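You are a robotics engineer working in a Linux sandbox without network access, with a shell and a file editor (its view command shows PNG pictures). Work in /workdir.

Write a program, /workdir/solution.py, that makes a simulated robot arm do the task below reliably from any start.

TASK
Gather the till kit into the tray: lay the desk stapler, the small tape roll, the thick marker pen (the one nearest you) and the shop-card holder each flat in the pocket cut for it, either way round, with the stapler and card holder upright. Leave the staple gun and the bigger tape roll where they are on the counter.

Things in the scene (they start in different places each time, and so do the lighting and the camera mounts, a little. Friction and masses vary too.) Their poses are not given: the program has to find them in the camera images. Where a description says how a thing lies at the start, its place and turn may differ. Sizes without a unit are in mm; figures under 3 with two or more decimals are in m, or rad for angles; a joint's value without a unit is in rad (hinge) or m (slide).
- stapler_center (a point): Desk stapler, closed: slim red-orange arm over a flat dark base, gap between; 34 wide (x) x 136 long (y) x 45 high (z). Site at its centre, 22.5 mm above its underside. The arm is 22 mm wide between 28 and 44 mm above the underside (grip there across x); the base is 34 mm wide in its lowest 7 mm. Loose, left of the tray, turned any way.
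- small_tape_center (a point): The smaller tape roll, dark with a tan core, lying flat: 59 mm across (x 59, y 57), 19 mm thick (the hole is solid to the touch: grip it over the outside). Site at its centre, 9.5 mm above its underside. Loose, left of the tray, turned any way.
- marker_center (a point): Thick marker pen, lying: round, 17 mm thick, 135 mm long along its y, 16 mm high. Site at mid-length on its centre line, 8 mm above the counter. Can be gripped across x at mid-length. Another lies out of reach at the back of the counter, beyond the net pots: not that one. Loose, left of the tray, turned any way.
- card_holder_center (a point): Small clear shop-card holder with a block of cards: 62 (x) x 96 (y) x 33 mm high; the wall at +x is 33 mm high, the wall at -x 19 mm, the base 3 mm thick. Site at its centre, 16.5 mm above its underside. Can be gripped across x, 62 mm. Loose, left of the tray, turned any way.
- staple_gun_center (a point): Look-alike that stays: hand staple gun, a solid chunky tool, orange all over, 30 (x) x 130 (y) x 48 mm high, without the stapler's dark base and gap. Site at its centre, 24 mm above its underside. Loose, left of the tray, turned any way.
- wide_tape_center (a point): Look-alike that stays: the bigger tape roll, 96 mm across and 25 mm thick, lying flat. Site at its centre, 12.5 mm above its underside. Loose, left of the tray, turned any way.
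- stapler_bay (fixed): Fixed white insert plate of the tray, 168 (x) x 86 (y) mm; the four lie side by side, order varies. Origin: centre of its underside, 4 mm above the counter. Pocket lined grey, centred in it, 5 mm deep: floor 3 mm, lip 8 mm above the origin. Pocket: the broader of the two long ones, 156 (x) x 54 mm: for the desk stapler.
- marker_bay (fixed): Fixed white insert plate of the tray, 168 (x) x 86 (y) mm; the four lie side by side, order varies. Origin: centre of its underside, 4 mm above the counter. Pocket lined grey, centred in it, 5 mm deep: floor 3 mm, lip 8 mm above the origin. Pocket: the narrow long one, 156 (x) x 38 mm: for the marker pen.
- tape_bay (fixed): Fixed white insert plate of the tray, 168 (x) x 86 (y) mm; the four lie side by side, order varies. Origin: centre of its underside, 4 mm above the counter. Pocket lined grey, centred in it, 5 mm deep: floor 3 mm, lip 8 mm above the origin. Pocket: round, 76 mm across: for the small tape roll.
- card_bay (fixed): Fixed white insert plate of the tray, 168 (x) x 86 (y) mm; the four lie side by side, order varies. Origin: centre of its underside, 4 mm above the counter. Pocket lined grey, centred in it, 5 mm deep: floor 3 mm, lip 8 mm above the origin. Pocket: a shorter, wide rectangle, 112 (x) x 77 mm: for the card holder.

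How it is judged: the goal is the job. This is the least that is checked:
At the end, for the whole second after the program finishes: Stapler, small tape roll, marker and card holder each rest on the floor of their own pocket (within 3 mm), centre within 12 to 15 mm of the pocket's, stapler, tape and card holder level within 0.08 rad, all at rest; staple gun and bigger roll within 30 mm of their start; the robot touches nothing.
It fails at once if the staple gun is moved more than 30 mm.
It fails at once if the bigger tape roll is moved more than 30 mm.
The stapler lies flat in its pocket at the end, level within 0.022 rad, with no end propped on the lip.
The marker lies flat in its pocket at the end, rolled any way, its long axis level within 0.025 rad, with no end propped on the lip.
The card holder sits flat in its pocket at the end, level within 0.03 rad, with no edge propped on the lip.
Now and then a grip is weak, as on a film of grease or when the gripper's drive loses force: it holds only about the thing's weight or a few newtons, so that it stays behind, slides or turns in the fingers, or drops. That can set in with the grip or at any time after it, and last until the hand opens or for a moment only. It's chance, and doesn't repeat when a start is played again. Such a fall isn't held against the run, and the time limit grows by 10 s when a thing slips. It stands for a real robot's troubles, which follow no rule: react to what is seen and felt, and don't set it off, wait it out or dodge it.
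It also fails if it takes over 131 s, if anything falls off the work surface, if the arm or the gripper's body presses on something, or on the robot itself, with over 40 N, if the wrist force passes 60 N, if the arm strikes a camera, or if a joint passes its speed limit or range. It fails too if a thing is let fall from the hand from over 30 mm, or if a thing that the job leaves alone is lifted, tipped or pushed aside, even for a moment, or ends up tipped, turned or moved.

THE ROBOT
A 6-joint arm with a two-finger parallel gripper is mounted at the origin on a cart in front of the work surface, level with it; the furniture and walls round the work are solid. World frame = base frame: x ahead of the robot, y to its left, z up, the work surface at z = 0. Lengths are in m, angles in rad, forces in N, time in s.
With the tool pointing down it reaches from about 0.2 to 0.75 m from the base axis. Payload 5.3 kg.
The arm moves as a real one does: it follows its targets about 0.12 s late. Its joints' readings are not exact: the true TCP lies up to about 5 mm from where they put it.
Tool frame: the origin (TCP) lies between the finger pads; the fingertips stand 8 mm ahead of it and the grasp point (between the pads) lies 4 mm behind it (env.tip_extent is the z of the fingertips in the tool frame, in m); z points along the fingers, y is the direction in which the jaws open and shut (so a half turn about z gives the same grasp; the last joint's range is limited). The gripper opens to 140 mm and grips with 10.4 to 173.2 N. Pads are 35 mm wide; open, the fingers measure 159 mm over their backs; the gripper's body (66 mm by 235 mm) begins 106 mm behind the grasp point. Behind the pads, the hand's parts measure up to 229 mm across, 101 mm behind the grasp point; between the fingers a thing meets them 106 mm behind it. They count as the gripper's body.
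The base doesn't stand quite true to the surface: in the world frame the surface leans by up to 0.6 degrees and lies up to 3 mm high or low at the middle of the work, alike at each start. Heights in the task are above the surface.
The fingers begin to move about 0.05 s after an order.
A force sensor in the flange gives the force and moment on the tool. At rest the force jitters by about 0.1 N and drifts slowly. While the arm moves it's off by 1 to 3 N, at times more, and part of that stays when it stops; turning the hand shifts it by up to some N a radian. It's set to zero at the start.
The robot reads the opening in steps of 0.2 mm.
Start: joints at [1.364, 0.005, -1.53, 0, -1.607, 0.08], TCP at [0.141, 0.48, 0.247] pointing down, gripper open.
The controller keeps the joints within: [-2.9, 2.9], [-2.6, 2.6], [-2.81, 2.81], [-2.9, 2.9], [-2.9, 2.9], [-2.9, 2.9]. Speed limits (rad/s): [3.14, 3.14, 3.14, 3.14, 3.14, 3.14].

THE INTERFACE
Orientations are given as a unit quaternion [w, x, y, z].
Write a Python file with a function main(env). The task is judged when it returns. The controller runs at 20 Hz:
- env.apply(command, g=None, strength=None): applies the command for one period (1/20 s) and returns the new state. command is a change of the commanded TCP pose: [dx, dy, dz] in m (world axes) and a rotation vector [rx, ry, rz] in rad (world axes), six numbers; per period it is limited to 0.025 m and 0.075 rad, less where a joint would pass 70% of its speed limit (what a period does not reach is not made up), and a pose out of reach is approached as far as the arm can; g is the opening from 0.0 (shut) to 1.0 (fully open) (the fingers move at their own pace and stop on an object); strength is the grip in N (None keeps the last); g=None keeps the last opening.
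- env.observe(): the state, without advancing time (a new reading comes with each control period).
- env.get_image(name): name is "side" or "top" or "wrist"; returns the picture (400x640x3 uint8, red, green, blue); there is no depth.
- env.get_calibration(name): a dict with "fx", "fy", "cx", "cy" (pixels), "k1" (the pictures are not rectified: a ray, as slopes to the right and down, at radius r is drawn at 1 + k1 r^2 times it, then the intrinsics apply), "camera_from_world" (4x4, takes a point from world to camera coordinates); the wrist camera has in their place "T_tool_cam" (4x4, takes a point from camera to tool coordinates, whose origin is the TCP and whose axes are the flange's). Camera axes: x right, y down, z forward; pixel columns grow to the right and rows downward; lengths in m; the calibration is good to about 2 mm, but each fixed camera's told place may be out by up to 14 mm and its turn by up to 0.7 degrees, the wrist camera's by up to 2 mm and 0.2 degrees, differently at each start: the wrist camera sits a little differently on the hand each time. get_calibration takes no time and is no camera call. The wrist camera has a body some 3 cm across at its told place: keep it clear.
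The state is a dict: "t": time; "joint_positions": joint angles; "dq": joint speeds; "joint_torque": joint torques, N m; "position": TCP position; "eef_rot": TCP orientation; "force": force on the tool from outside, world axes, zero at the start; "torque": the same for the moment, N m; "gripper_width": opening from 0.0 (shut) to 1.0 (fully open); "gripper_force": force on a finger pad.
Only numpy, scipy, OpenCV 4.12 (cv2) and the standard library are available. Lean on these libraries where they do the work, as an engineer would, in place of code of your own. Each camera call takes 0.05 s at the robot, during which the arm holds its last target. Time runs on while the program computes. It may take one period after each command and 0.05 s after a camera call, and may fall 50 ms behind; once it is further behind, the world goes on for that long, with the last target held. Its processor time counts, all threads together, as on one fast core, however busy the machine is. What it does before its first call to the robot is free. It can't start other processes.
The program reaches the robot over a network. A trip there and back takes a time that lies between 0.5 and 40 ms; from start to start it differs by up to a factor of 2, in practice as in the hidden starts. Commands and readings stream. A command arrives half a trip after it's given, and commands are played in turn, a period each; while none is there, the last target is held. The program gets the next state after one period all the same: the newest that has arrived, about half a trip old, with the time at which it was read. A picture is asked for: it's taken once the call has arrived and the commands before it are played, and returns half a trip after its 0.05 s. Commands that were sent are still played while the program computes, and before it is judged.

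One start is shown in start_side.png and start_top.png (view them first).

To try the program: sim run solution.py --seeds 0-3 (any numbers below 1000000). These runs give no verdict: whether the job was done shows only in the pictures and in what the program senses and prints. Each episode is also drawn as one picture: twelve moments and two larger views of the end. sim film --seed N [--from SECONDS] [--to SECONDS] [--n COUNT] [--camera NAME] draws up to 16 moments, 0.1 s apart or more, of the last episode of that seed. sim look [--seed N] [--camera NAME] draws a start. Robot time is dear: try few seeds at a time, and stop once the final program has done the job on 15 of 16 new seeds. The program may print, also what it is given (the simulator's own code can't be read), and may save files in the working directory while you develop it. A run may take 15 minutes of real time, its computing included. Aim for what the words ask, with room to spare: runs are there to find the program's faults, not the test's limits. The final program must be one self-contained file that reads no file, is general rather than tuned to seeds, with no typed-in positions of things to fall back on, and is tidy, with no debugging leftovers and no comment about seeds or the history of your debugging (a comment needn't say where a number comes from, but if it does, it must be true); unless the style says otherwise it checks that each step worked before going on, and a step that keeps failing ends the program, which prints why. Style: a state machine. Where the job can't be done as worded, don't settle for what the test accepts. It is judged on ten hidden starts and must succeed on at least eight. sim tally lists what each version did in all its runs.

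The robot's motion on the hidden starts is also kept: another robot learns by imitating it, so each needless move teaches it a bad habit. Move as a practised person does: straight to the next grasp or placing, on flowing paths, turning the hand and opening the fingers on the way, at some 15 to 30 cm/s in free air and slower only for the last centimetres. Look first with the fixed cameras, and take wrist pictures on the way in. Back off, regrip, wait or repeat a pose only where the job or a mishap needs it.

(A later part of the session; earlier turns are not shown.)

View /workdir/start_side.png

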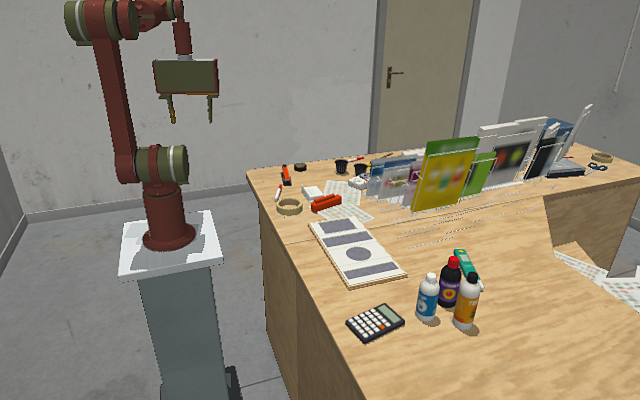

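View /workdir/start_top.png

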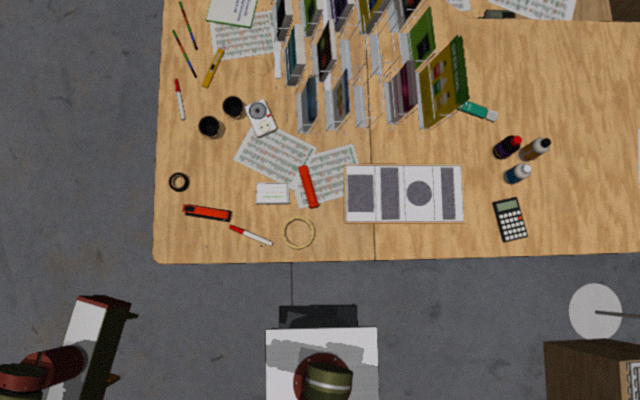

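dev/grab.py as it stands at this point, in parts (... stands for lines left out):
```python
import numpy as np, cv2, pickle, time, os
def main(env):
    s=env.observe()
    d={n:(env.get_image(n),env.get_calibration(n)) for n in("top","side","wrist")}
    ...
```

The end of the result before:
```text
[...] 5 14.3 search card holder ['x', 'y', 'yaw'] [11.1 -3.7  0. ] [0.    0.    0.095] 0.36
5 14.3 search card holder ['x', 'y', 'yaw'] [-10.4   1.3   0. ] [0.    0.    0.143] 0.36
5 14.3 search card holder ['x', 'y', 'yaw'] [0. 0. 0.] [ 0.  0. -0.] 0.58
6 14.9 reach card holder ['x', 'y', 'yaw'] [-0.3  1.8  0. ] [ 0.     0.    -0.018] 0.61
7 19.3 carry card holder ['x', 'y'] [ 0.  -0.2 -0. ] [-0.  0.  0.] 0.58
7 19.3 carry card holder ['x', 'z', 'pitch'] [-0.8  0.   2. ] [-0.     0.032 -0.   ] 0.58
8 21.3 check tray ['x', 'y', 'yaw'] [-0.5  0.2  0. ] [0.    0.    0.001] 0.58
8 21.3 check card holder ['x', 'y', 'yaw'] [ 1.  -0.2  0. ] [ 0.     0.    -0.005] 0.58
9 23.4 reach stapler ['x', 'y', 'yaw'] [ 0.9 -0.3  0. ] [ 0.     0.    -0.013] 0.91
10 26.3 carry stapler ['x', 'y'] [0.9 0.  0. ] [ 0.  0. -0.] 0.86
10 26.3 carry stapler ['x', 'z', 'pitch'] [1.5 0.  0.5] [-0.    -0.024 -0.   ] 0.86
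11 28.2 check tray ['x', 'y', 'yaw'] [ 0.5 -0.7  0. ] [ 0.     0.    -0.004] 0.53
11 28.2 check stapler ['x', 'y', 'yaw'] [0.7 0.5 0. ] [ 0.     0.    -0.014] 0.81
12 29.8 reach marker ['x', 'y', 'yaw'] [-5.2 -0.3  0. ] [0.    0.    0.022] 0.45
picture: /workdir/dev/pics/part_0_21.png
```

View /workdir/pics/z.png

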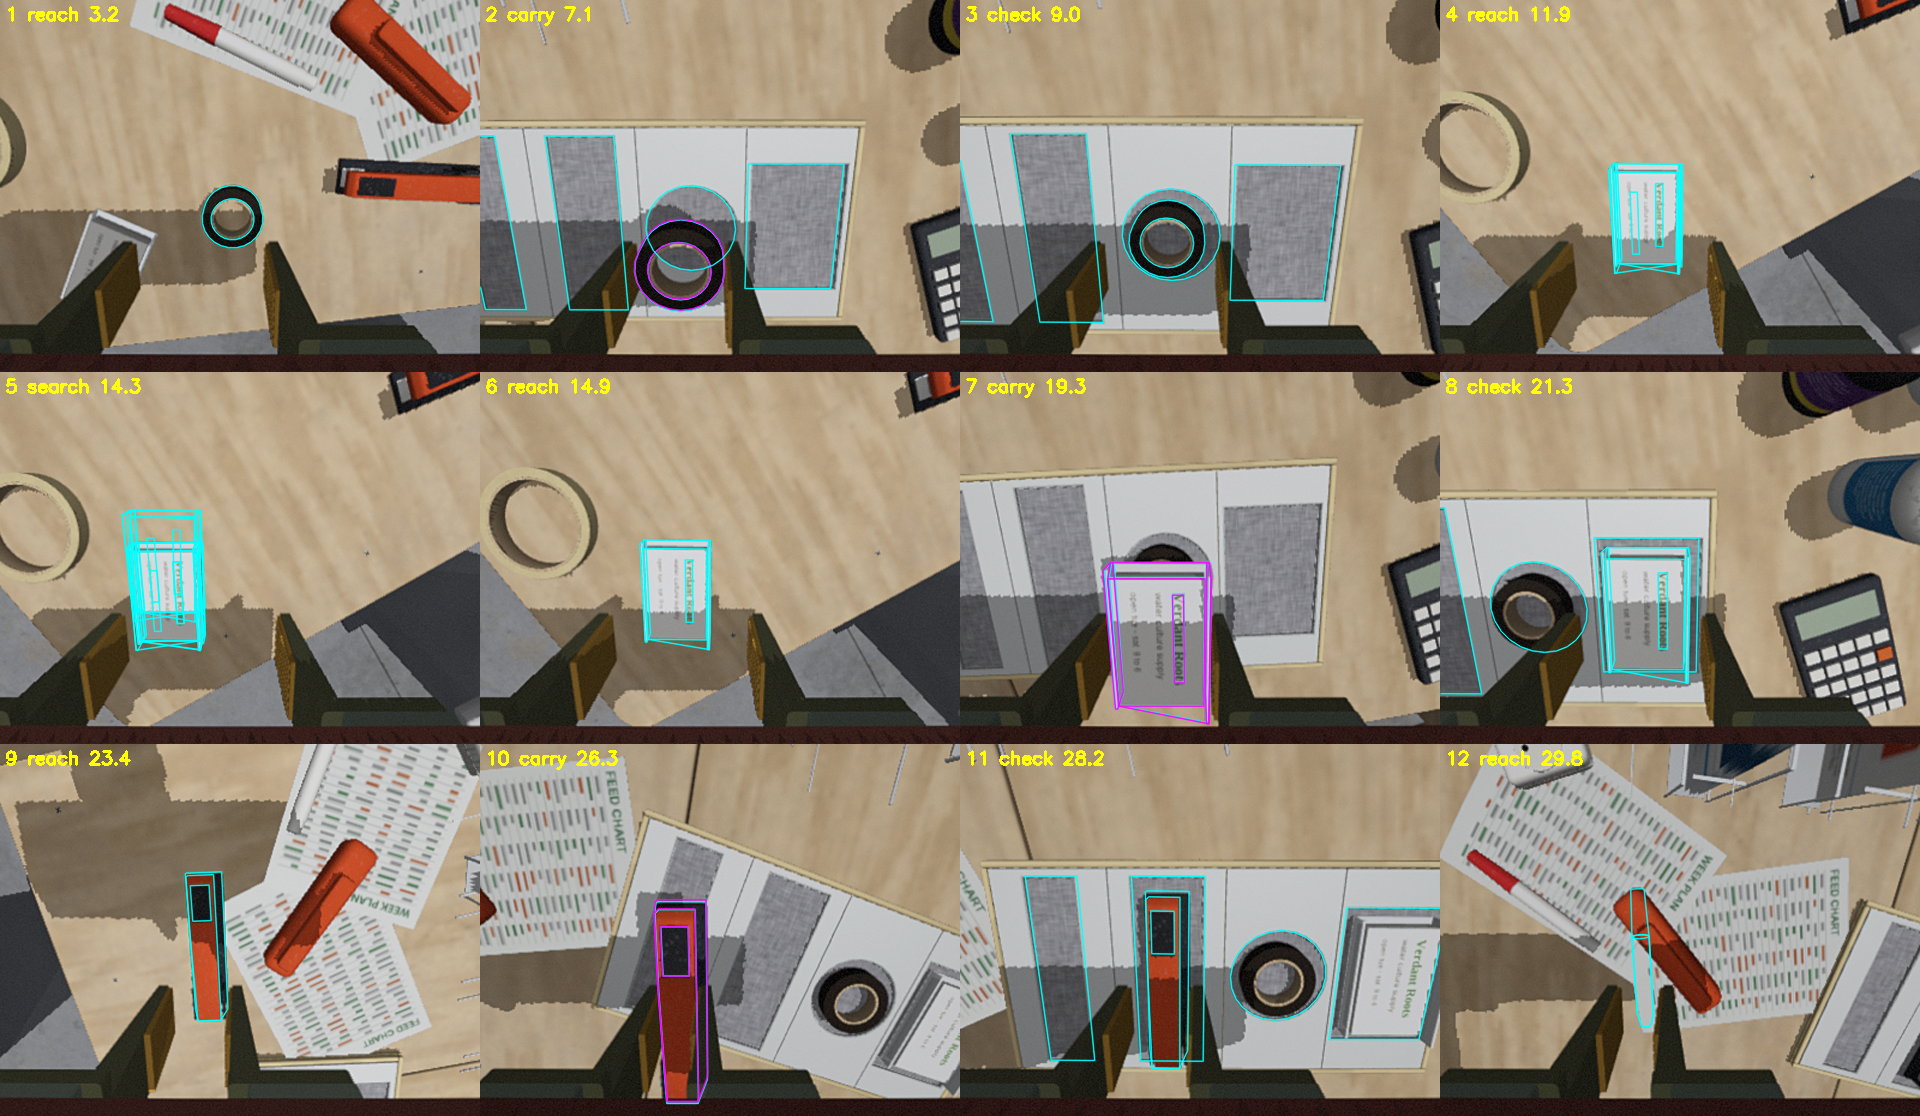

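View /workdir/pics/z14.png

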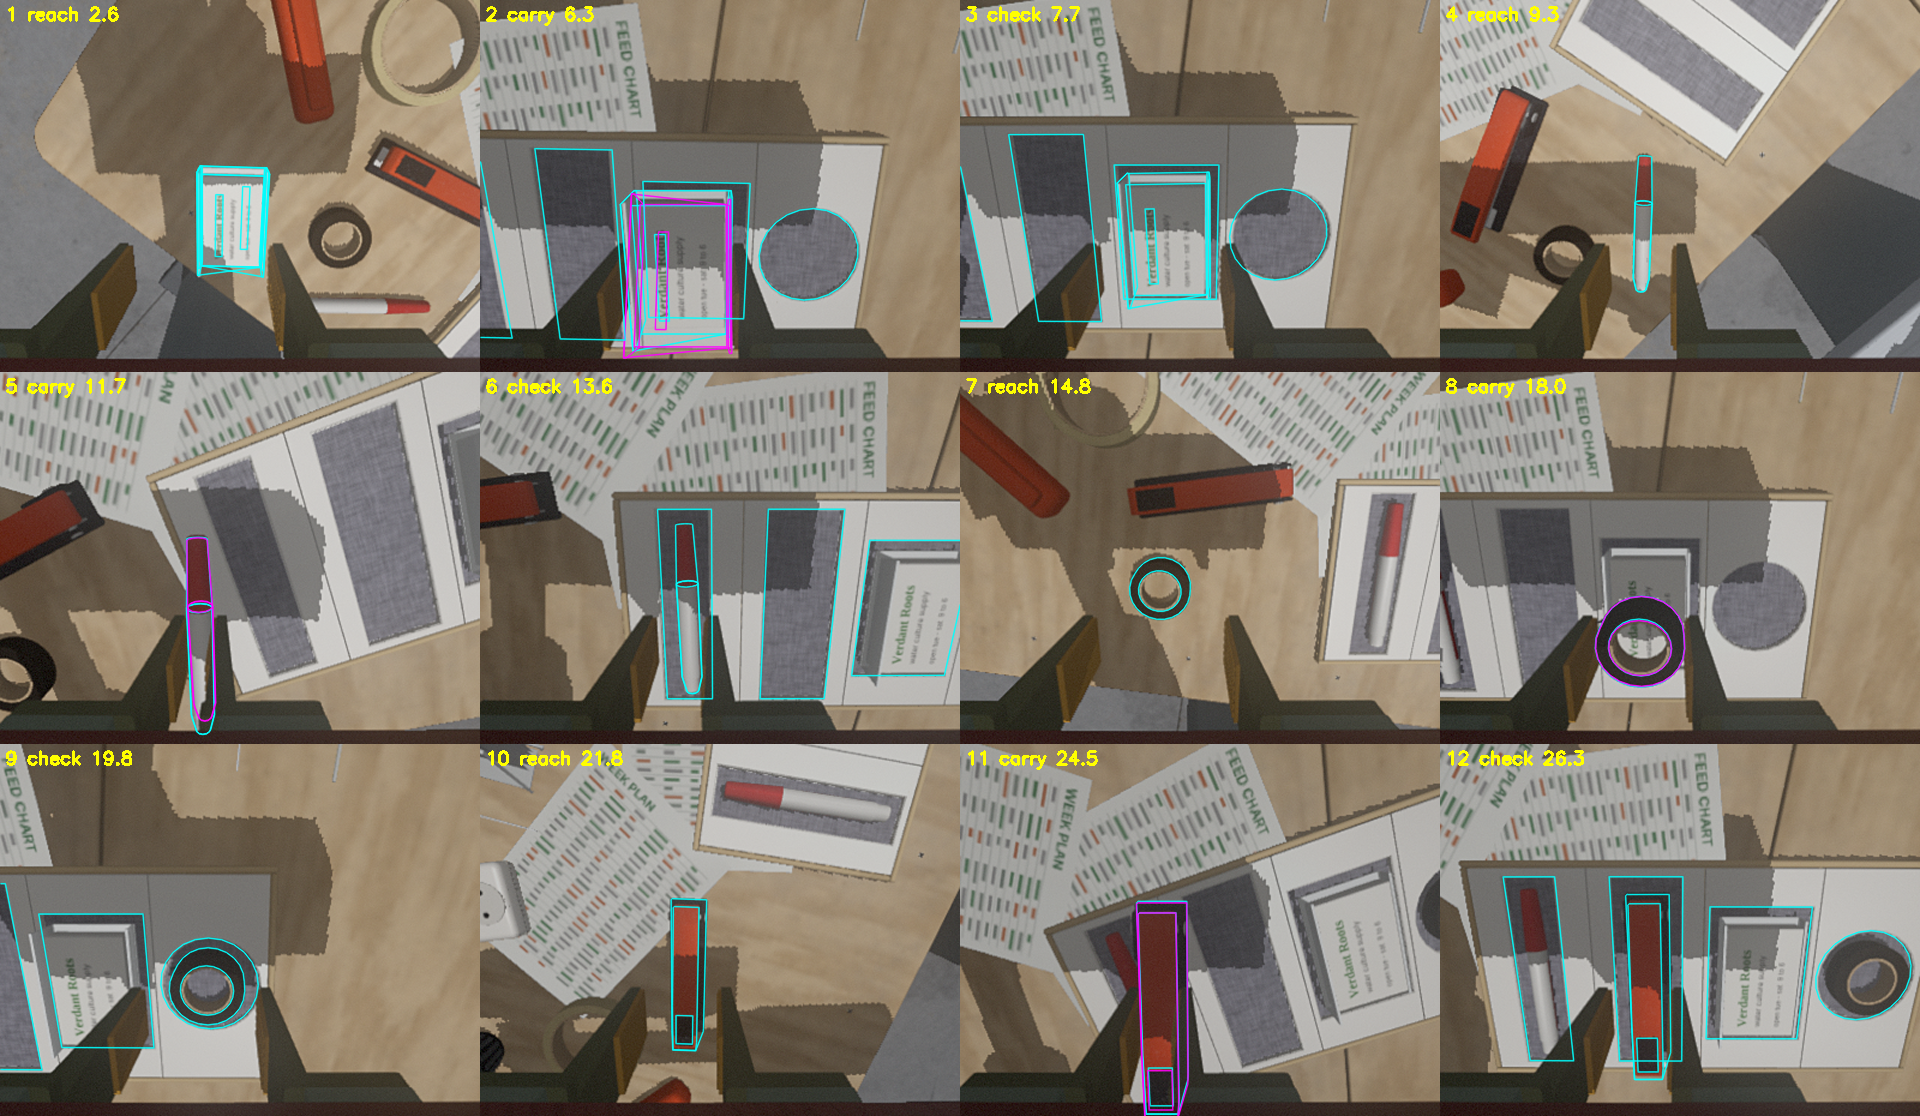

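```bash
cd /workdir/dev; rm -rf pics; python3 - <<'E'
from ed import *
# models
rep("    least_score: float = 0.3\n","    least_score: float = 0.5    # of a fit that is believed\n")
rep('''area("pale", slab(86, 54, 0), 0.5),
    grip_width=62''','''area("pale", slab(86, 54, 0), 0.5)
    + contrast("green", CARD_TITLE, box((-44, 44), (-4, 28), (0,)), 0.6),
    least_score=0.42, grip_width=62''')
rep("turn=0, least_score=0.1)","turn=0, least_score=0.25)")
rep("turn=np.pi, least_score=0.25)","turn=np.pi, least_score=0.3)")
rep("STAPLER_ARM = np.vstack([box((x,)","STAPLER_ARM = np.vstack([box((x,)")
# picture
rep(''' covers. Call before reading channels."""''',''' covers."""''')
rep('''2 * margin)
''','''2 * margin)
        for values in self.channels.values():
            values[self.hidden > 0] = np.nan
''')
rep('''            level = np.percentile(b[::4, ::4][self.channel("pale")[::4, ::4] > 0.8], 98)
''','''            pale = b[self.channel("pale") > 0.8]
            level = np.percentile(pale, 98) if pale.size else 255
''')
between("    def exclude(self","    def kernels",'''    def exclude(self, points):
        """Rule out a body that is known to be something else."""
        mask = np.zeros(self.allowed.shape, np.uint8)
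        cv2.fillConvexPoly(mask, np.int32(np.round((hull(points) - self.low) / self.CELL)), 1)
        self.allowed &= mask == 0
        self.picture.hide(points, margin=1)

''')
between("    def find(self, model)","def find_tray",'''    def find(self, model, count, settle=lambda guess: guess):
        """The model's best pose among `count` candidates, and its score. `settle` sets a guess's height."""
        return max((fit_either_way(self.picture, model, settle(guess), x=10 * MM, y=10 * MM, yaw=0.12)
                    for guess in self.candidates(model, count, np.radians(10))), key=lambda result: result[1])


''')
rep("The best few (match, pose) pairs for a model's template.","The few poses at which a model's template matches best.")
rep("found.append((peak[cell], pose(*self.xy[cell], yaw=yaws[matches[:, cell[0], cell[1]].argmax()])))","found.append(pose(*self.xy[cell], yaw=yaws[matches[:, cell[0], cell[1]].argmax()]))")
rep("    _, placed = view.candidates(","    placed = view.candidates(")
rep("view.find(model)\n","view.find(model, 3)\n")
rep("return best, scores[top] / max(seen[top], 0.3)","return best, scores[top] / max(seen[top], 0.3 if model.name == \"tray\" else 0.6)")
rep("""max(seen[top], 0.3 if model.name == "tray" else 0.6)""","max(seen[top], model.least_seen)")
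rep("    grip_width: float = 0.0\n","    least_seen: float = 0.7     # a fit with less of the model in view is marked down\n    grip_width: float = 0.0\n")
rep("turn=np.pi, least_score=0.3)","turn=np.pi, least_score=0.3, least_seen=0.3)")
# arm
rep("        self.empty_below = None\n        self.last_step","        self.empty_below = None     # while holding: the width that means the thing is gone\n        self.grip_faltered = False\n        self.last_step")
rep('''        if self.empty_below is not None and self.width < self.empty_below:
            self.empty_below = None
            raise Dropped
''','''        if self.empty_below is not None:
            self.grip_faltered |= self.state["gripper_force"] < 0.8 * GRIP_FORCE
            if self.width < self.empty_below:
                self.empty_below = None
                raise Dropped
''')
rep('''    yaw: float
    opening: float
    cost: float
''','''    place: dict                 # x, y and yaw of the hand
    room: float                 # between the closed fingers' backs and the nearest other thing
    opening: float
    cost: float
''')
between("    def laid_down(self","    def correct_rough",'''    def laid_down(self, model, placed):
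        """A pose made level and set at the height of what lies under it."""
        level = pose(*placed[:2, 3], yaw=yaw_of(placed))
        if gap(level[None, :3, 3], self.tray.body) < 0:
            # Outside a pocket it may lie on the plates or lean half into one.
            level[2, 3] = (POCKET_FLOOR + self.ground(moved(level, model.foot))) / 2
        return level

    def margin(self, thing):
        return self.margin_in_pocket(moved(thing.pose, thing.model.foot), thing.model)

''')
between("        placed, score = fit(part, model, expected","    # ---- planning",'''        placed, score = fit(part, model, expected, x=3 * MM, y=3 * MM)
        slid, slid_score = fit(part, model, placed, x=24 * MM, z=16 * MM, pitch=0.35)
        movement = np.linalg.norm(moved(slid, model.body) - moved(expected, model.body), axis=1).max()
        if slid_score > max(score + 0.12, model.least_score) and movement > 9 * MM:
            self.report("has shifted in the fingers")
            self.in_hand, self.sure_of_height = np.linalg.inv(tool) @ slid, False
        elif score > model.least_score:
            self.in_hand[1, 3] = (np.linalg.inv(tool) @ placed)[1, 3]     # takes up the camera mount's error
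        else:
            self.report("can't be made out in the fingers")
            self.sure_of_height = False

''')
rep("""Update the held thing's pose in the hand. False if it can't be made out there.""","Update the held thing's pose in the hand.")
rep('''        if not self.see_in_hand(picture, tool):
            self.report("can't be made out in the hand")
            self.sure_of_height = False
''','''        self.see_in_hand(picture, tool)
''')
between("    def plan_grasp(self","    def over_pocket",'''    def plan_grasp(self, thing):
        """The grasp that leaves the fingers room, is central and needs the least turning."""
        model, now, over_tray = thing.model, self.arm.goal[3], yaw_of(self.tray.pose)
        if model.turn:
            yaws = wrap(yaw_of(thing.pose), np.pi) + np.pi * np.arange(-1, 2)
            shifts = model.body[:, 0].max() * np.array([0, -0.2, 0.2, -0.4, 0.4])
        else:
            yaws, shifts = over_tray + np.radians(np.arange(-90, 91, 15)), [0.0]
        near = [other.body for other in self.others(thing) if gap(other.body, thing.body) < 40 * MM]
        options = []
        for yaw, shift in itertools.product(yaws[np.abs(yaws - np.arctan2(*thing.pose[1::-1, 3])) < 2.6], shifts):
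            place = dict(zip("xy", moved(thing.pose, np.array([shift, 0, 0]))), yaw=yaw)
            room = min([gap(moved(pose(**place), finger), body) for body in near
                        for finger in fingers(model.grip_width, model.grip_width)], default=1.0)
            turning = abs(yaw - now) + 1.5 * abs(yaw - over_tray)
            cost = 0.1 * turning + 100 * max(20 * MM - room, 0) + 60 * abs(shift)
            options.append(Grasp(place, room, model.grip_width + 2 * np.clip(room / 2, 4 * MM, 12 * MM), cost))
        return min(options, key=lambda grasp: grasp.cost)

    def corridor(self, thing):
        """What the thing and the fingers sweep, seen from above, on the straight way to the pocket."""
        start, end, width = thing.pose, self.bay(thing.model), thing.model.grip_width
        way, turn = end[:2, 3] - start[:2, 3], wrap(yaw_of(end) - yaw_of(start), np.pi)
        shape = np.vstack([thing.model.body, *fingers(width, width)])
        return hull(np.vstack([moved(pose(*(start[:2, 3] + s * way), yaw=yaw_of(start) + s * turn), shape)
                               for s in np.linspace(0, 1, 5)]))

    @staticmethod
    def height_to_clear(corridor, body):
        """How high a carried thing's underside has to be to pass a body: low, so that a drop is harmless."""
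        top = body[:, 2].max() if gap(corridor, body) < 12 * MM else 0.0
        return max(top, POCKET_LIP) + CARRY_CLEARANCE

    def plan_order(self):
        """Sort the kit so that things are free to grip and can be carried low, starting nearby."""
        height, crowding = {}, {}
        for thing in self.kit:
            corridor, width = self.corridor(thing), thing.model.grip_width
            for other in self.others(thing):
                height[thing, other, False] = self.height_to_clear(corridor, other.body)
                room = min(gap(moved(thing.pose, finger), other.body) for finger in fingers(width, width))
                crowding[thing, other] = max(20 * MM - room, 0) if thing.model.turn else 0.0
                if other in self.kit:
                    seated = moved(self.bay(other.model) @ pose(z=POCKET_FLOOR), other.model.body)
                    height[thing, other, True] = self.height_to_clear(corridor, seated)

        def cost(order):
            total = np.linalg.norm(order[0].pose[:2, 3] - self.arm.goal[:2])
            for i, thing in enumerate(order):
                topples = thing.model.height > 30 * MM
                total += (20 if topples else 8) * max(height[thing, o, o in order[:i]] for o in self.others(thing))
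                total += 100 * max([crowding[thing, other] for other in order[i + 1:]], default=0.0)
            return total

        self.kit = min(itertools.permutations(self.kit), key=cost)

''')
rep("MAX_TRIES = 6\n","CARRY_CLEARANCE = 21 * MM\nMAX_TRIES = 6\n")
rep("                self.arm = Arm(self.env)\n","                self.arm = Arm(self.env)\n                self.plan_order()\n")
between("    def choose(self)","    def grip(self)",'''    def choose(self):
        """Take the next thing that isn't in its pocket, or finish."""
        self.thing = next((thing for thing in self.kit if not thing.seated), None)
        if self.thing is None:
            self.arm.run(self.arm.arrival)
            return State.DONE
        return State.REACH

    def reach(self):
        """Travel to the thing, fix its pose from a picture on the way in, and come down around it."""
        arm, thing = self.arm, self.thing
        thing.tries += 1
        if thing.tries > MAX_TRIES:
            raise GaveUp(f"the {thing.model.name} isn't in its pocket after {MAX_TRIES} tries")
        grasp = self.plan_grasp(thing)
        travel = arm.move(TRAVEL_SPEED, z=TRAVEL_HEIGHT, **grasp.place)
        arm.opening = grasp.opening
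        arm.move(SINK_SPEED, travel.end - 0.35, z=HOVER_HEIGHT)
        arm.run(travel.end - 0.1)
        if not self.see(arm.look()[0], thing):
            self.report("isn't where it was expected")
            return State.SEARCH
        if self.margin(thing) > LEAST_MARGIN:
            return State.SEARCH
        grasp = self.plan_grasp(thing)
        arm.opening = grasp.opening
        correction = arm.move(TRAVEL_SPEED, **grasp.place)
        swept = [moved(pose(**grasp.place), finger) for finger in fingers(thing.model.grip_width, grasp.opening)]
        height = max(thing.pose[2, 3] + thing.model.grip_height,
                     *(self.ground(finger) + FINGER_TIP + MM for finger in swept))
        slowly = (45 * MM, LANDING_SPEED) if grasp.room < 6 * MM else (8 * MM, GRASP_SPEED)
        if arm.descend(height, correction.end - 0.35, *slowly) > 2.5 * MM:
            self.report("can't be reached: the fingers have touched something")
            return State.SEARCH
        return State.GRIP

''')
rep("MAX_TRIES = 6\n","LEAST_MARGIN = 1 * MM           # to the pocket's lip, for a thing to count as seated\nMAX_TRIES = 6\n")
rep('''        self.sure_of_height = thing.pose[2, 3] == 0
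        arm.empty_below = thing.model.grip_width - 8 * MM
''','''        self.sure_of_height = thing.tries == 1 or gap(thing.body, self.tray.body) > 0
        arm.empty_below, arm.grip_faltered = thing.model.grip_width - 8 * MM, False
''')
rep("        lift = arm.move(LIFT_SPEED, z=self.carry_height(thing) + self.in_hand[2, 3])\n",'''        corridor = self.corridor(thing)
        underside = max(self.height_to_clear(corridor, other.body) for other in self.others(thing))
        lift = arm.move(LIFT_SPEED, z=underside + self.in_hand[2, 3])
''')
rep("        if self.sure_of_height:\n","        if self.sure_of_height and not arm.grip_faltered:\n")
between("    def judge(self)","def main(env)",'''    def judge(self):
        thing = self.thing
        margin = self.margin(thing)
        thing.seated = margin > LEAST_MARGIN
        if thing.seated:
            self.report(f"is in its pocket, {margin / MM:.0f} mm clear of the lip")
            return State.CHOOSE
        self.report("lies outside its pocket and will be picked up again")
        thing.pose = self.laid_down(thing.model, thing.pose)
        return State.REACH

    def search(self):
        """Find a lost thing from above, first close by and then from higher up."""
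        arm, thing = self.arm, self.thing
        spot = thing.pose[:2, 3].copy()
        if arm.opening == 0:
            arm.opening = thing.model.grip_width + 24 * MM
        for height, radius in ((TRAVEL_HEIGHT, 0.16), (0.22, 0.35), (0.3, 0.45)):
            arm.move(LIFT_SPEED, z=height)
            arm.run(arm.arrival + 0.1)
            picture, _ = arm.look()
            if gap(spot[None], self.tray.body) < 0.1:
                self.review_tray(picture)
            view = PlanView(picture, spot - radius, spot + radius)
            for other in self.others(thing):
                view.exclude(other.body)
            placed, score = view.find(thing.model, 5, lambda guess: self.laid_down(thing.model, guess))
            if score > thing.model.least_score:
                thing.pose, thing.rough, thing.doubt = self.laid_down(thing.model, placed), False, 12 * MM
                self.see(picture, thing)
                return self.judge()
        raise GaveUp(f"the {thing.model.name} can't be found lying the right way up")

    def review_tray(self, picture):
        """After a mishap near the tray: anything no longer seen in its pocket has to be visited again."""
        self.see_tray(picture)
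        for other in self.others(self.thing):
            if other.seated and gap(other.body, self.thing.body) < 60 * MM:
                other.seated = self.see(picture, other) and self.margin(other) > LEAST_MARGIN


''')
save()
E
cd ..; sim run dev/grab.py --seeds 100-139 | grep -E "^seed [0-9]+:|ID" | paste - - | awk '{gsub(":","",$2); print $2,$NF}' | while read s h; do mv data/g_$h.pkl data/s$s.pkl; done
cd dev; cat > sv.py <<'E'
from show import *
import glob,os,re
def draw(img,pic,model,T,s,off,col):
    h=(hull(pic.project(moved(T,model.body)))-off+.5)*s-.5; cv2.polylines(img,[np.int32(h*16)],True,col,1,cv2.LINE_AA,4)
D={}
for f in glob.glob('../data/[sr][0-9]*.pkl'):
    n=int(re.findall(r'\d+',f)[0]); d=pickle.load(open(f,'rb'))
    D[n]=d[1]['top'] if '/s' in f else (d[1][0][2],d[3]['top'])
o=[];S=[]
for n in sorted(D):
    im,c=D[n]; j=Job(None); sc=[]
    of=PlanView.find
    def f(self,*a,**k):
        r=of(self,*a,**k); sc.append(r[1]); return r
    PlanView.find=f; t=time.process_time()
    pic=Picture(im,c,COUNTER_FROM_WORLD@np.linalg.inv(c['camera_from_world'])); m=j.read_top_picture(pic); PlanView.find=of
    j.kit=[t for t in j.things if t.model.pocket is not None]; j.arm=type('A',(),dict(goal=np.array([.14,.48,.25,1.28])))
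    print(n,m,np.round(sc,2),f'{time.process_time()-t:.2f}s room',[int(j.plan_grasp(t).room*1000) for t in j.kit],'maxr %.2f'%max(np.linalg.norm(t.pose[:2,3]) for t in j.kit),'bayx %.2f'%max(j.bay(m)[0,3] for m in KIT), 'x@rack %.2f'%max([t.pose[0,3] for t in j.kit if t.pose[1,3]<.2]+[0]))
    cx,cy=pic.project(np.array([.53,.03,0])).astype(int); off=(cx-175,cy-70)
    img=cv2.resize(im[off[1]:off[1]+140,off[0]:off[0]+350],None,fx=1.4,fy=1.4,interpolation=cv2.INTER_CUBIC)
    for t,col in zip(j.things,[(0,255,0),(0,0,255),(0,255,255),(255,255,0),(255,0,255),(255,255,255)]): draw(img,pic,t.model,t.pose,1.4,off,col)
    for m,col in zip(KIT,[(0,255,0),(0,255,255),(255,255,0),(255,0,255)]): draw(img,pic,m,j.bay(m),1.4,off,col)
    cv2.putText(img,str(n),(3,14),0,.5,(255,255,255),1)
    if n>15:o.append(img)
while len(o)%24:o.append(o[0]*0)
for k in range(0,len(o),24): cv2.imwrite(f'../pics/t{k//24}.png',np.vstack([np.hstack(o[i:i+4]) for i in range(k,k+24,4)])[...,::-1])
E
python3 sv.py
```

View /workdir/pics/t0.png

View /workdir/pics/t1.png

```text
0 None [0.8  0.93 0.88 0.86 0.7  0.49] 1.14s room [1000, 1000, 1000, 1000] maxr 0.69 bayx 0.55 x@rack 0.58
1 None [0.78 0.95 0.79 0.91 0.73 0.6 ] 1.22s room [74, 52, 1000, 61] maxr 0.61 bayx 0.50 x@rack 0.58
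2 None [0.74 0.88 0.85 0.86 0.6  0.6 ] 1.09s room [1000, 1000, 46, 1000] maxr 0.68 bayx 0.53 x@rack 0.59
3 None [0.8  0.94 0.89 0.87 0.62 0.56] 1.15s room [1000, 32, 21, 1000] maxr 0.68 bayx 0.49 x@rack 0.59
4 None [0.79 0.85 0.8  0.87 0.5  0.44] 1.04s room [53, 24, 20, 28] maxr 0.61 bayx 0.56 x@rack 0.58
5 None [0.81 0.88 0.86 0.89 0.52 0.55] 1.08s room [71, 1000, 22, 25] maxr 0.71 bayx 0.55 x@rack 0.50
6 None [0.8  0.84 0.84 0.84 0.5  0.47] 1.13s room [75, 34, 1000, 45] maxr 0.71 bayx 0.53 x@rack 0.00
7 None [0.8  0.89 0.79 0.9  0.59 0.6 ] 1.23s room [82, 72, 1000, 29] maxr 0.62 bayx 0.55 x@rack 0.49
8 None [0.8  0.91 0.74 0.88 0.54 0.57] 1.22s room [45, 61, 27, 50] maxr 0.71 bayx 0.52 x@rack 0.57
9 None [0.78 0.91 0.88 0.88 0.61 0.55] 1.15s room [35, 1000, 27, 55] maxr 0.74 bayx 0.58 x@rack 0.55
10 None [0.78 0.92 0.88 0.79 0.53 0.51] 1.18s room [1000, 1000, 1000, 47] maxr 0.66 bayx 0.54 x@rack 0.54
11 None [0.78 0.94 0.87 0.89 0.67 0.56] 1.07s room [1000, 1000, 24, 1000] maxr 0.69 bayx 0.50 x@rack 0.54
12 None [0.8  0.93 0.79 0.88 0.61 0.59] 1.04s room [68, 68, 24, 27] maxr 0.68 bayx 0.52 x@rack 0.56
13 None [0.84 0.84 0.89 0.85 0.65 0.52] 1.16s room [1000, 59, 1000, 27] maxr 0.57 bayx 0.54 x@rack 0.54
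14 None [0.82 0.91 0.9  0.91 0.63 0.5 ] 0.99s room [45, 31, 33, 1000] maxr 0.59 bayx 0.54 x@rack 0.56
15 None [0.74 0.91 0.81 0.72 0.53 0.6 ] 1.05s room [59, 84, 37, 56] maxr 0.71 bayx 0.56 x@rack 0.55
16 None [0.81 0.88 0.88 0.91 0.59 0.46] 1.14s room [77, 21, 1000, 1000] maxr 0.67 bayx 0.54 x@rack 0.45
17 None [0.83 0.89 0.83 0.88 0.71 0.52] 1.05s room [1000, 1000, 1000, 1000] maxr 0.59 bayx 0.54 x@rack 0.40
18 None [0.79 0.88 0.88 0.89 0.62 0.46] 1.05s room [1000, 78, 1000, 1000] maxr 0.68 bayx 0.54 x@rack 0.58
19 None [0.81 0.88 0.72 0.84 0.63 0.48] 1.08s room [74, 1000, 1000, 1000] maxr 0.72 bayx 0.55 x@rack 0.63
20 None [0.82 0.88 0.93 0.84 0.74 0.66] 1.07s room [81, 1000, 1000, 1000] maxr 0.63 bayx 0.49 x@rack 0.44
21 None [0.81 0.82 0.66 0.83 0.61 0.59] 1.13s room [28, 45, 1000, 1000] maxr 0.66 bayx 0.57 x@rack 0.64
100 None [0.73 0.87 0.78 0.76 0.58 0.57] 1.11s room [40, 49, 1000, 1000] maxr 0.56 bayx 0.55 x@rack 0.55
101 None [0.79 0.93 0.77 0.89 0.59 0.5 ] 1.05s room [1000, 26, 24, 1000] maxr 0.65 bayx 0.56 x@rack 0.57
102 None [0.82 0.84 0.89 0.86 0.66 0.59] 1.02s room [1000, 1000, 1000, 1000] maxr 0.71 bayx 0.55 x@rack 0.44
103 None [0.81 0.92 0.89 0.89 0.56 0.59] 1.02s room [1000, 1000, 1000, 1000] maxr 0.67 bayx 0.51 x@rack 0.57
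104 None [0.8  0.89 0.79 0.9  0.61 0.45] 1.06s room [1000, 1000, 1000, 26] maxr 0.69 bayx 0.51 x@rack 0.51
105 None [0.79 0.86 0.87 0.9  0.61 0.6 ] 1.05s room [1000, 1000, 20, 60] maxr 0.71 bayx 0.55 x@rack 0.50
106 None [0.83 0.83 0.9  0.86 0.66 0.59] 1.04s room [28, 1000, 1000, 35] maxr 0.62 bayx 0.55 x@rack 0.58
107 None [0.79 0.91 0.89 0.89 0.59 0.47] 1.16s room [25, 70, 19, 1000] maxr 0.59 bayx 0.51 x@rack 0.44
108 None [0.78 0.95 0.87 0.9  0.67 0.62] 1.15s room [1000, 1000, 1000, 1000] maxr 0.70 bayx 0.55 x@rack 0.59
109 None [0.83 0.84 0.9  0.91 0.56 0.48] 1.02s room [53, 30, 27, 46] maxr 0.67 bayx 0.47 x@rack 0.00
110 None [0.83 0.9  0.93 0.82 0.69 0.55] 1.03s room [1000, 67, 1000, 1000] maxr 0.69 bayx 0.51 x@rack 0.42
111 None [0.79 0.94 0.91 0.89 0.66 0.66] 1.16s room [54, 1000, 28, 41] maxr 0.60 bayx 0.51 x@rack 0.55
112 None [0.78 0.86 0.89 0.89 0.71 0.61] 1.12s room [40, 1000, 1000, 32] maxr 0.62 bayx 0.52 x@rack 0.45
113 None [0.82 0.91 0.84 0.86 0.48 0.57] 1.15s room [70, 1000, 21, 1000] maxr 0.63 bayx 0.51 x@rack 0.55
114 None [0.83 0.89 0.76 0.88 0.53 0.51] 1.18s room [76, 1000, 1000, 1000] maxr 0.69 bayx 0.51 x@rack 0.55
115 None [0.79 0.82 0.86 0.84 0.55 0.49] 1.07s room [1000, 1000, 1000, 1000] maxr 0.69 bayx 0.52 x@rack 0.44
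116 None [0.77 0.92 0.86 0.83 0.57 0.49] 1.09s room [40, 33, 25, 30] maxr 0.68 bayx 0.50 x@rack 0.00
117 None [0.82 0.92 0.88 0.91 0.66 0.68] 1.08s room [1000, 1000, 1000, 1000] maxr 0.57 bayx 0.55 x@rack 0.48
118 card holder [0.81 0.91 0.89 0.92 0.39] 1.17s room [64, 1000, 1000] maxr 0.62 bayx 0.52 x@rack 0.45
119 None [0.82 0.86 0.89 0.89 0.63 0.54] 1.10s room [45, 34, 29, 60] maxr 0.65 bayx 0.57 x@rack 0.48
120 None [0.79 0.94 0.85 0.87 0.52 0.54] 1.14s room [82, 1000, 1000, 1000] maxr 0.69 bayx 0.56 x@rack 0.56
121 None [0.82 0.92 0.88 0.86 0.66 0.49] 1.12s room [1000, 33, 40, 47] maxr 0.65 bayx 0.47 x@rack 0.00
122 None [0.81 0.84 0.87 0.78 0.68 0.52] 1.08s room [74, 62, 1000, 23] maxr 0.58 bayx 0.51 x@rack 0.56
123 None [0.81 0.92 0.92 0.87 0.72 0.68] 1.10s room [1000, 1000, 1000, 1000] maxr 0.71 bayx 0.56 x@rack 0.60
124 None [0.82 0.93 0.86 0.89 0.66 0.57] 1.05s room [80, 1000, 1000, 30] maxr 0.72 bayx 0.50 x@rack 0.43
125 None [0.79 0.86 0.83 0.86 0.63 0.56] 1.05s room [30, 1000, 1000, 59] maxr 0.64 bayx 0.55 x@rack 0.48
126 None [0.82 0.91 0.86 0.9  0.56 0.59] 1.16s room [28, 1000, 19, 1000] maxr 0.57 bayx 0.50 x@rack 0.56
127 None [0.83 0.9  0.89 0.91 0.43 0.57] 1.16s room [28, 1000, 1000, 58] maxr 0.62 bayx 0.50 x@rack 0.54
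128 None [0.8  0.93 0.89 0.9  0.6  0.59] 1.16s room [1000, 1000, 1000, 29] maxr 0.65 bayx 0.52 x@rack 0.59
129 None [0.79 0.95 0.9  0.9  0.66 0.58] 1.08s room [54, 1000, 1000, 56] maxr 0.69 bayx 0.54 x@rack 0.00
130 None [0.77 0.9  0.89 0.92 0.6  0.65] 1.13s room [72, 1000, 1000, 27] maxr 0.71 bayx 0.52 x@rack 0.42
131 None [0.8  0.94 0.76 0.89 0.6  0.65] 1.08s room [36, 1000, 26, 39] maxr 0.71 bayx 0.54 x@rack 0.55
132 None [0.83 0.95 0.92 0.91 0.62 0.35] 1.05s room [1000, 54, 40, 1000] maxr 0.70 bayx 0.52 x@rack 0.00
133 None [0.77 0.93 0.92 0.83 0.48 0.56] 1.06s room [1000, 32, 1000, 44] maxr 0.66 bayx 0.55 x@rack 0.58
134 None [0.79 0.93 0.88 0.89 0.59 0.64] 1.17s room [38, 67, 1000, 63] maxr 0.70 bayx 0.57 x@rack 0.51
135 None [0.81 0.93 0.85 0.86 0.5  0.52] 1.17s room [1000, 1000, 1000, 1000] maxr 0.68 bayx 0.55 x@rack 0.57
136 None [0.75 0.93 0.88 0.84 0.5  0.58] 1.05s room [1000, 1000, 20, 54] maxr 0.71 bayx 0.51 x@rack 0.57
137 None [0.78 0.91 0.89 0.87 0.58 0.58] 1.09s room [1000, 1000, 26, 39] maxr 0.65 bayx 0.53 x@rack 0.46
138 None [0.81 0.89 0.86 0.7  0.47 0.48] 1.07s room [1000, 1000, 1000, 69] maxr 0.68 bayx 0.56 x@rack 0.60
139 None [0.8  0.92 0.91 0.84 0.7  0.47] 1.14s room [1000, 1000, 1000, 1000] maxr 0.68 bayx 0.53 x@rack 0.43
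```

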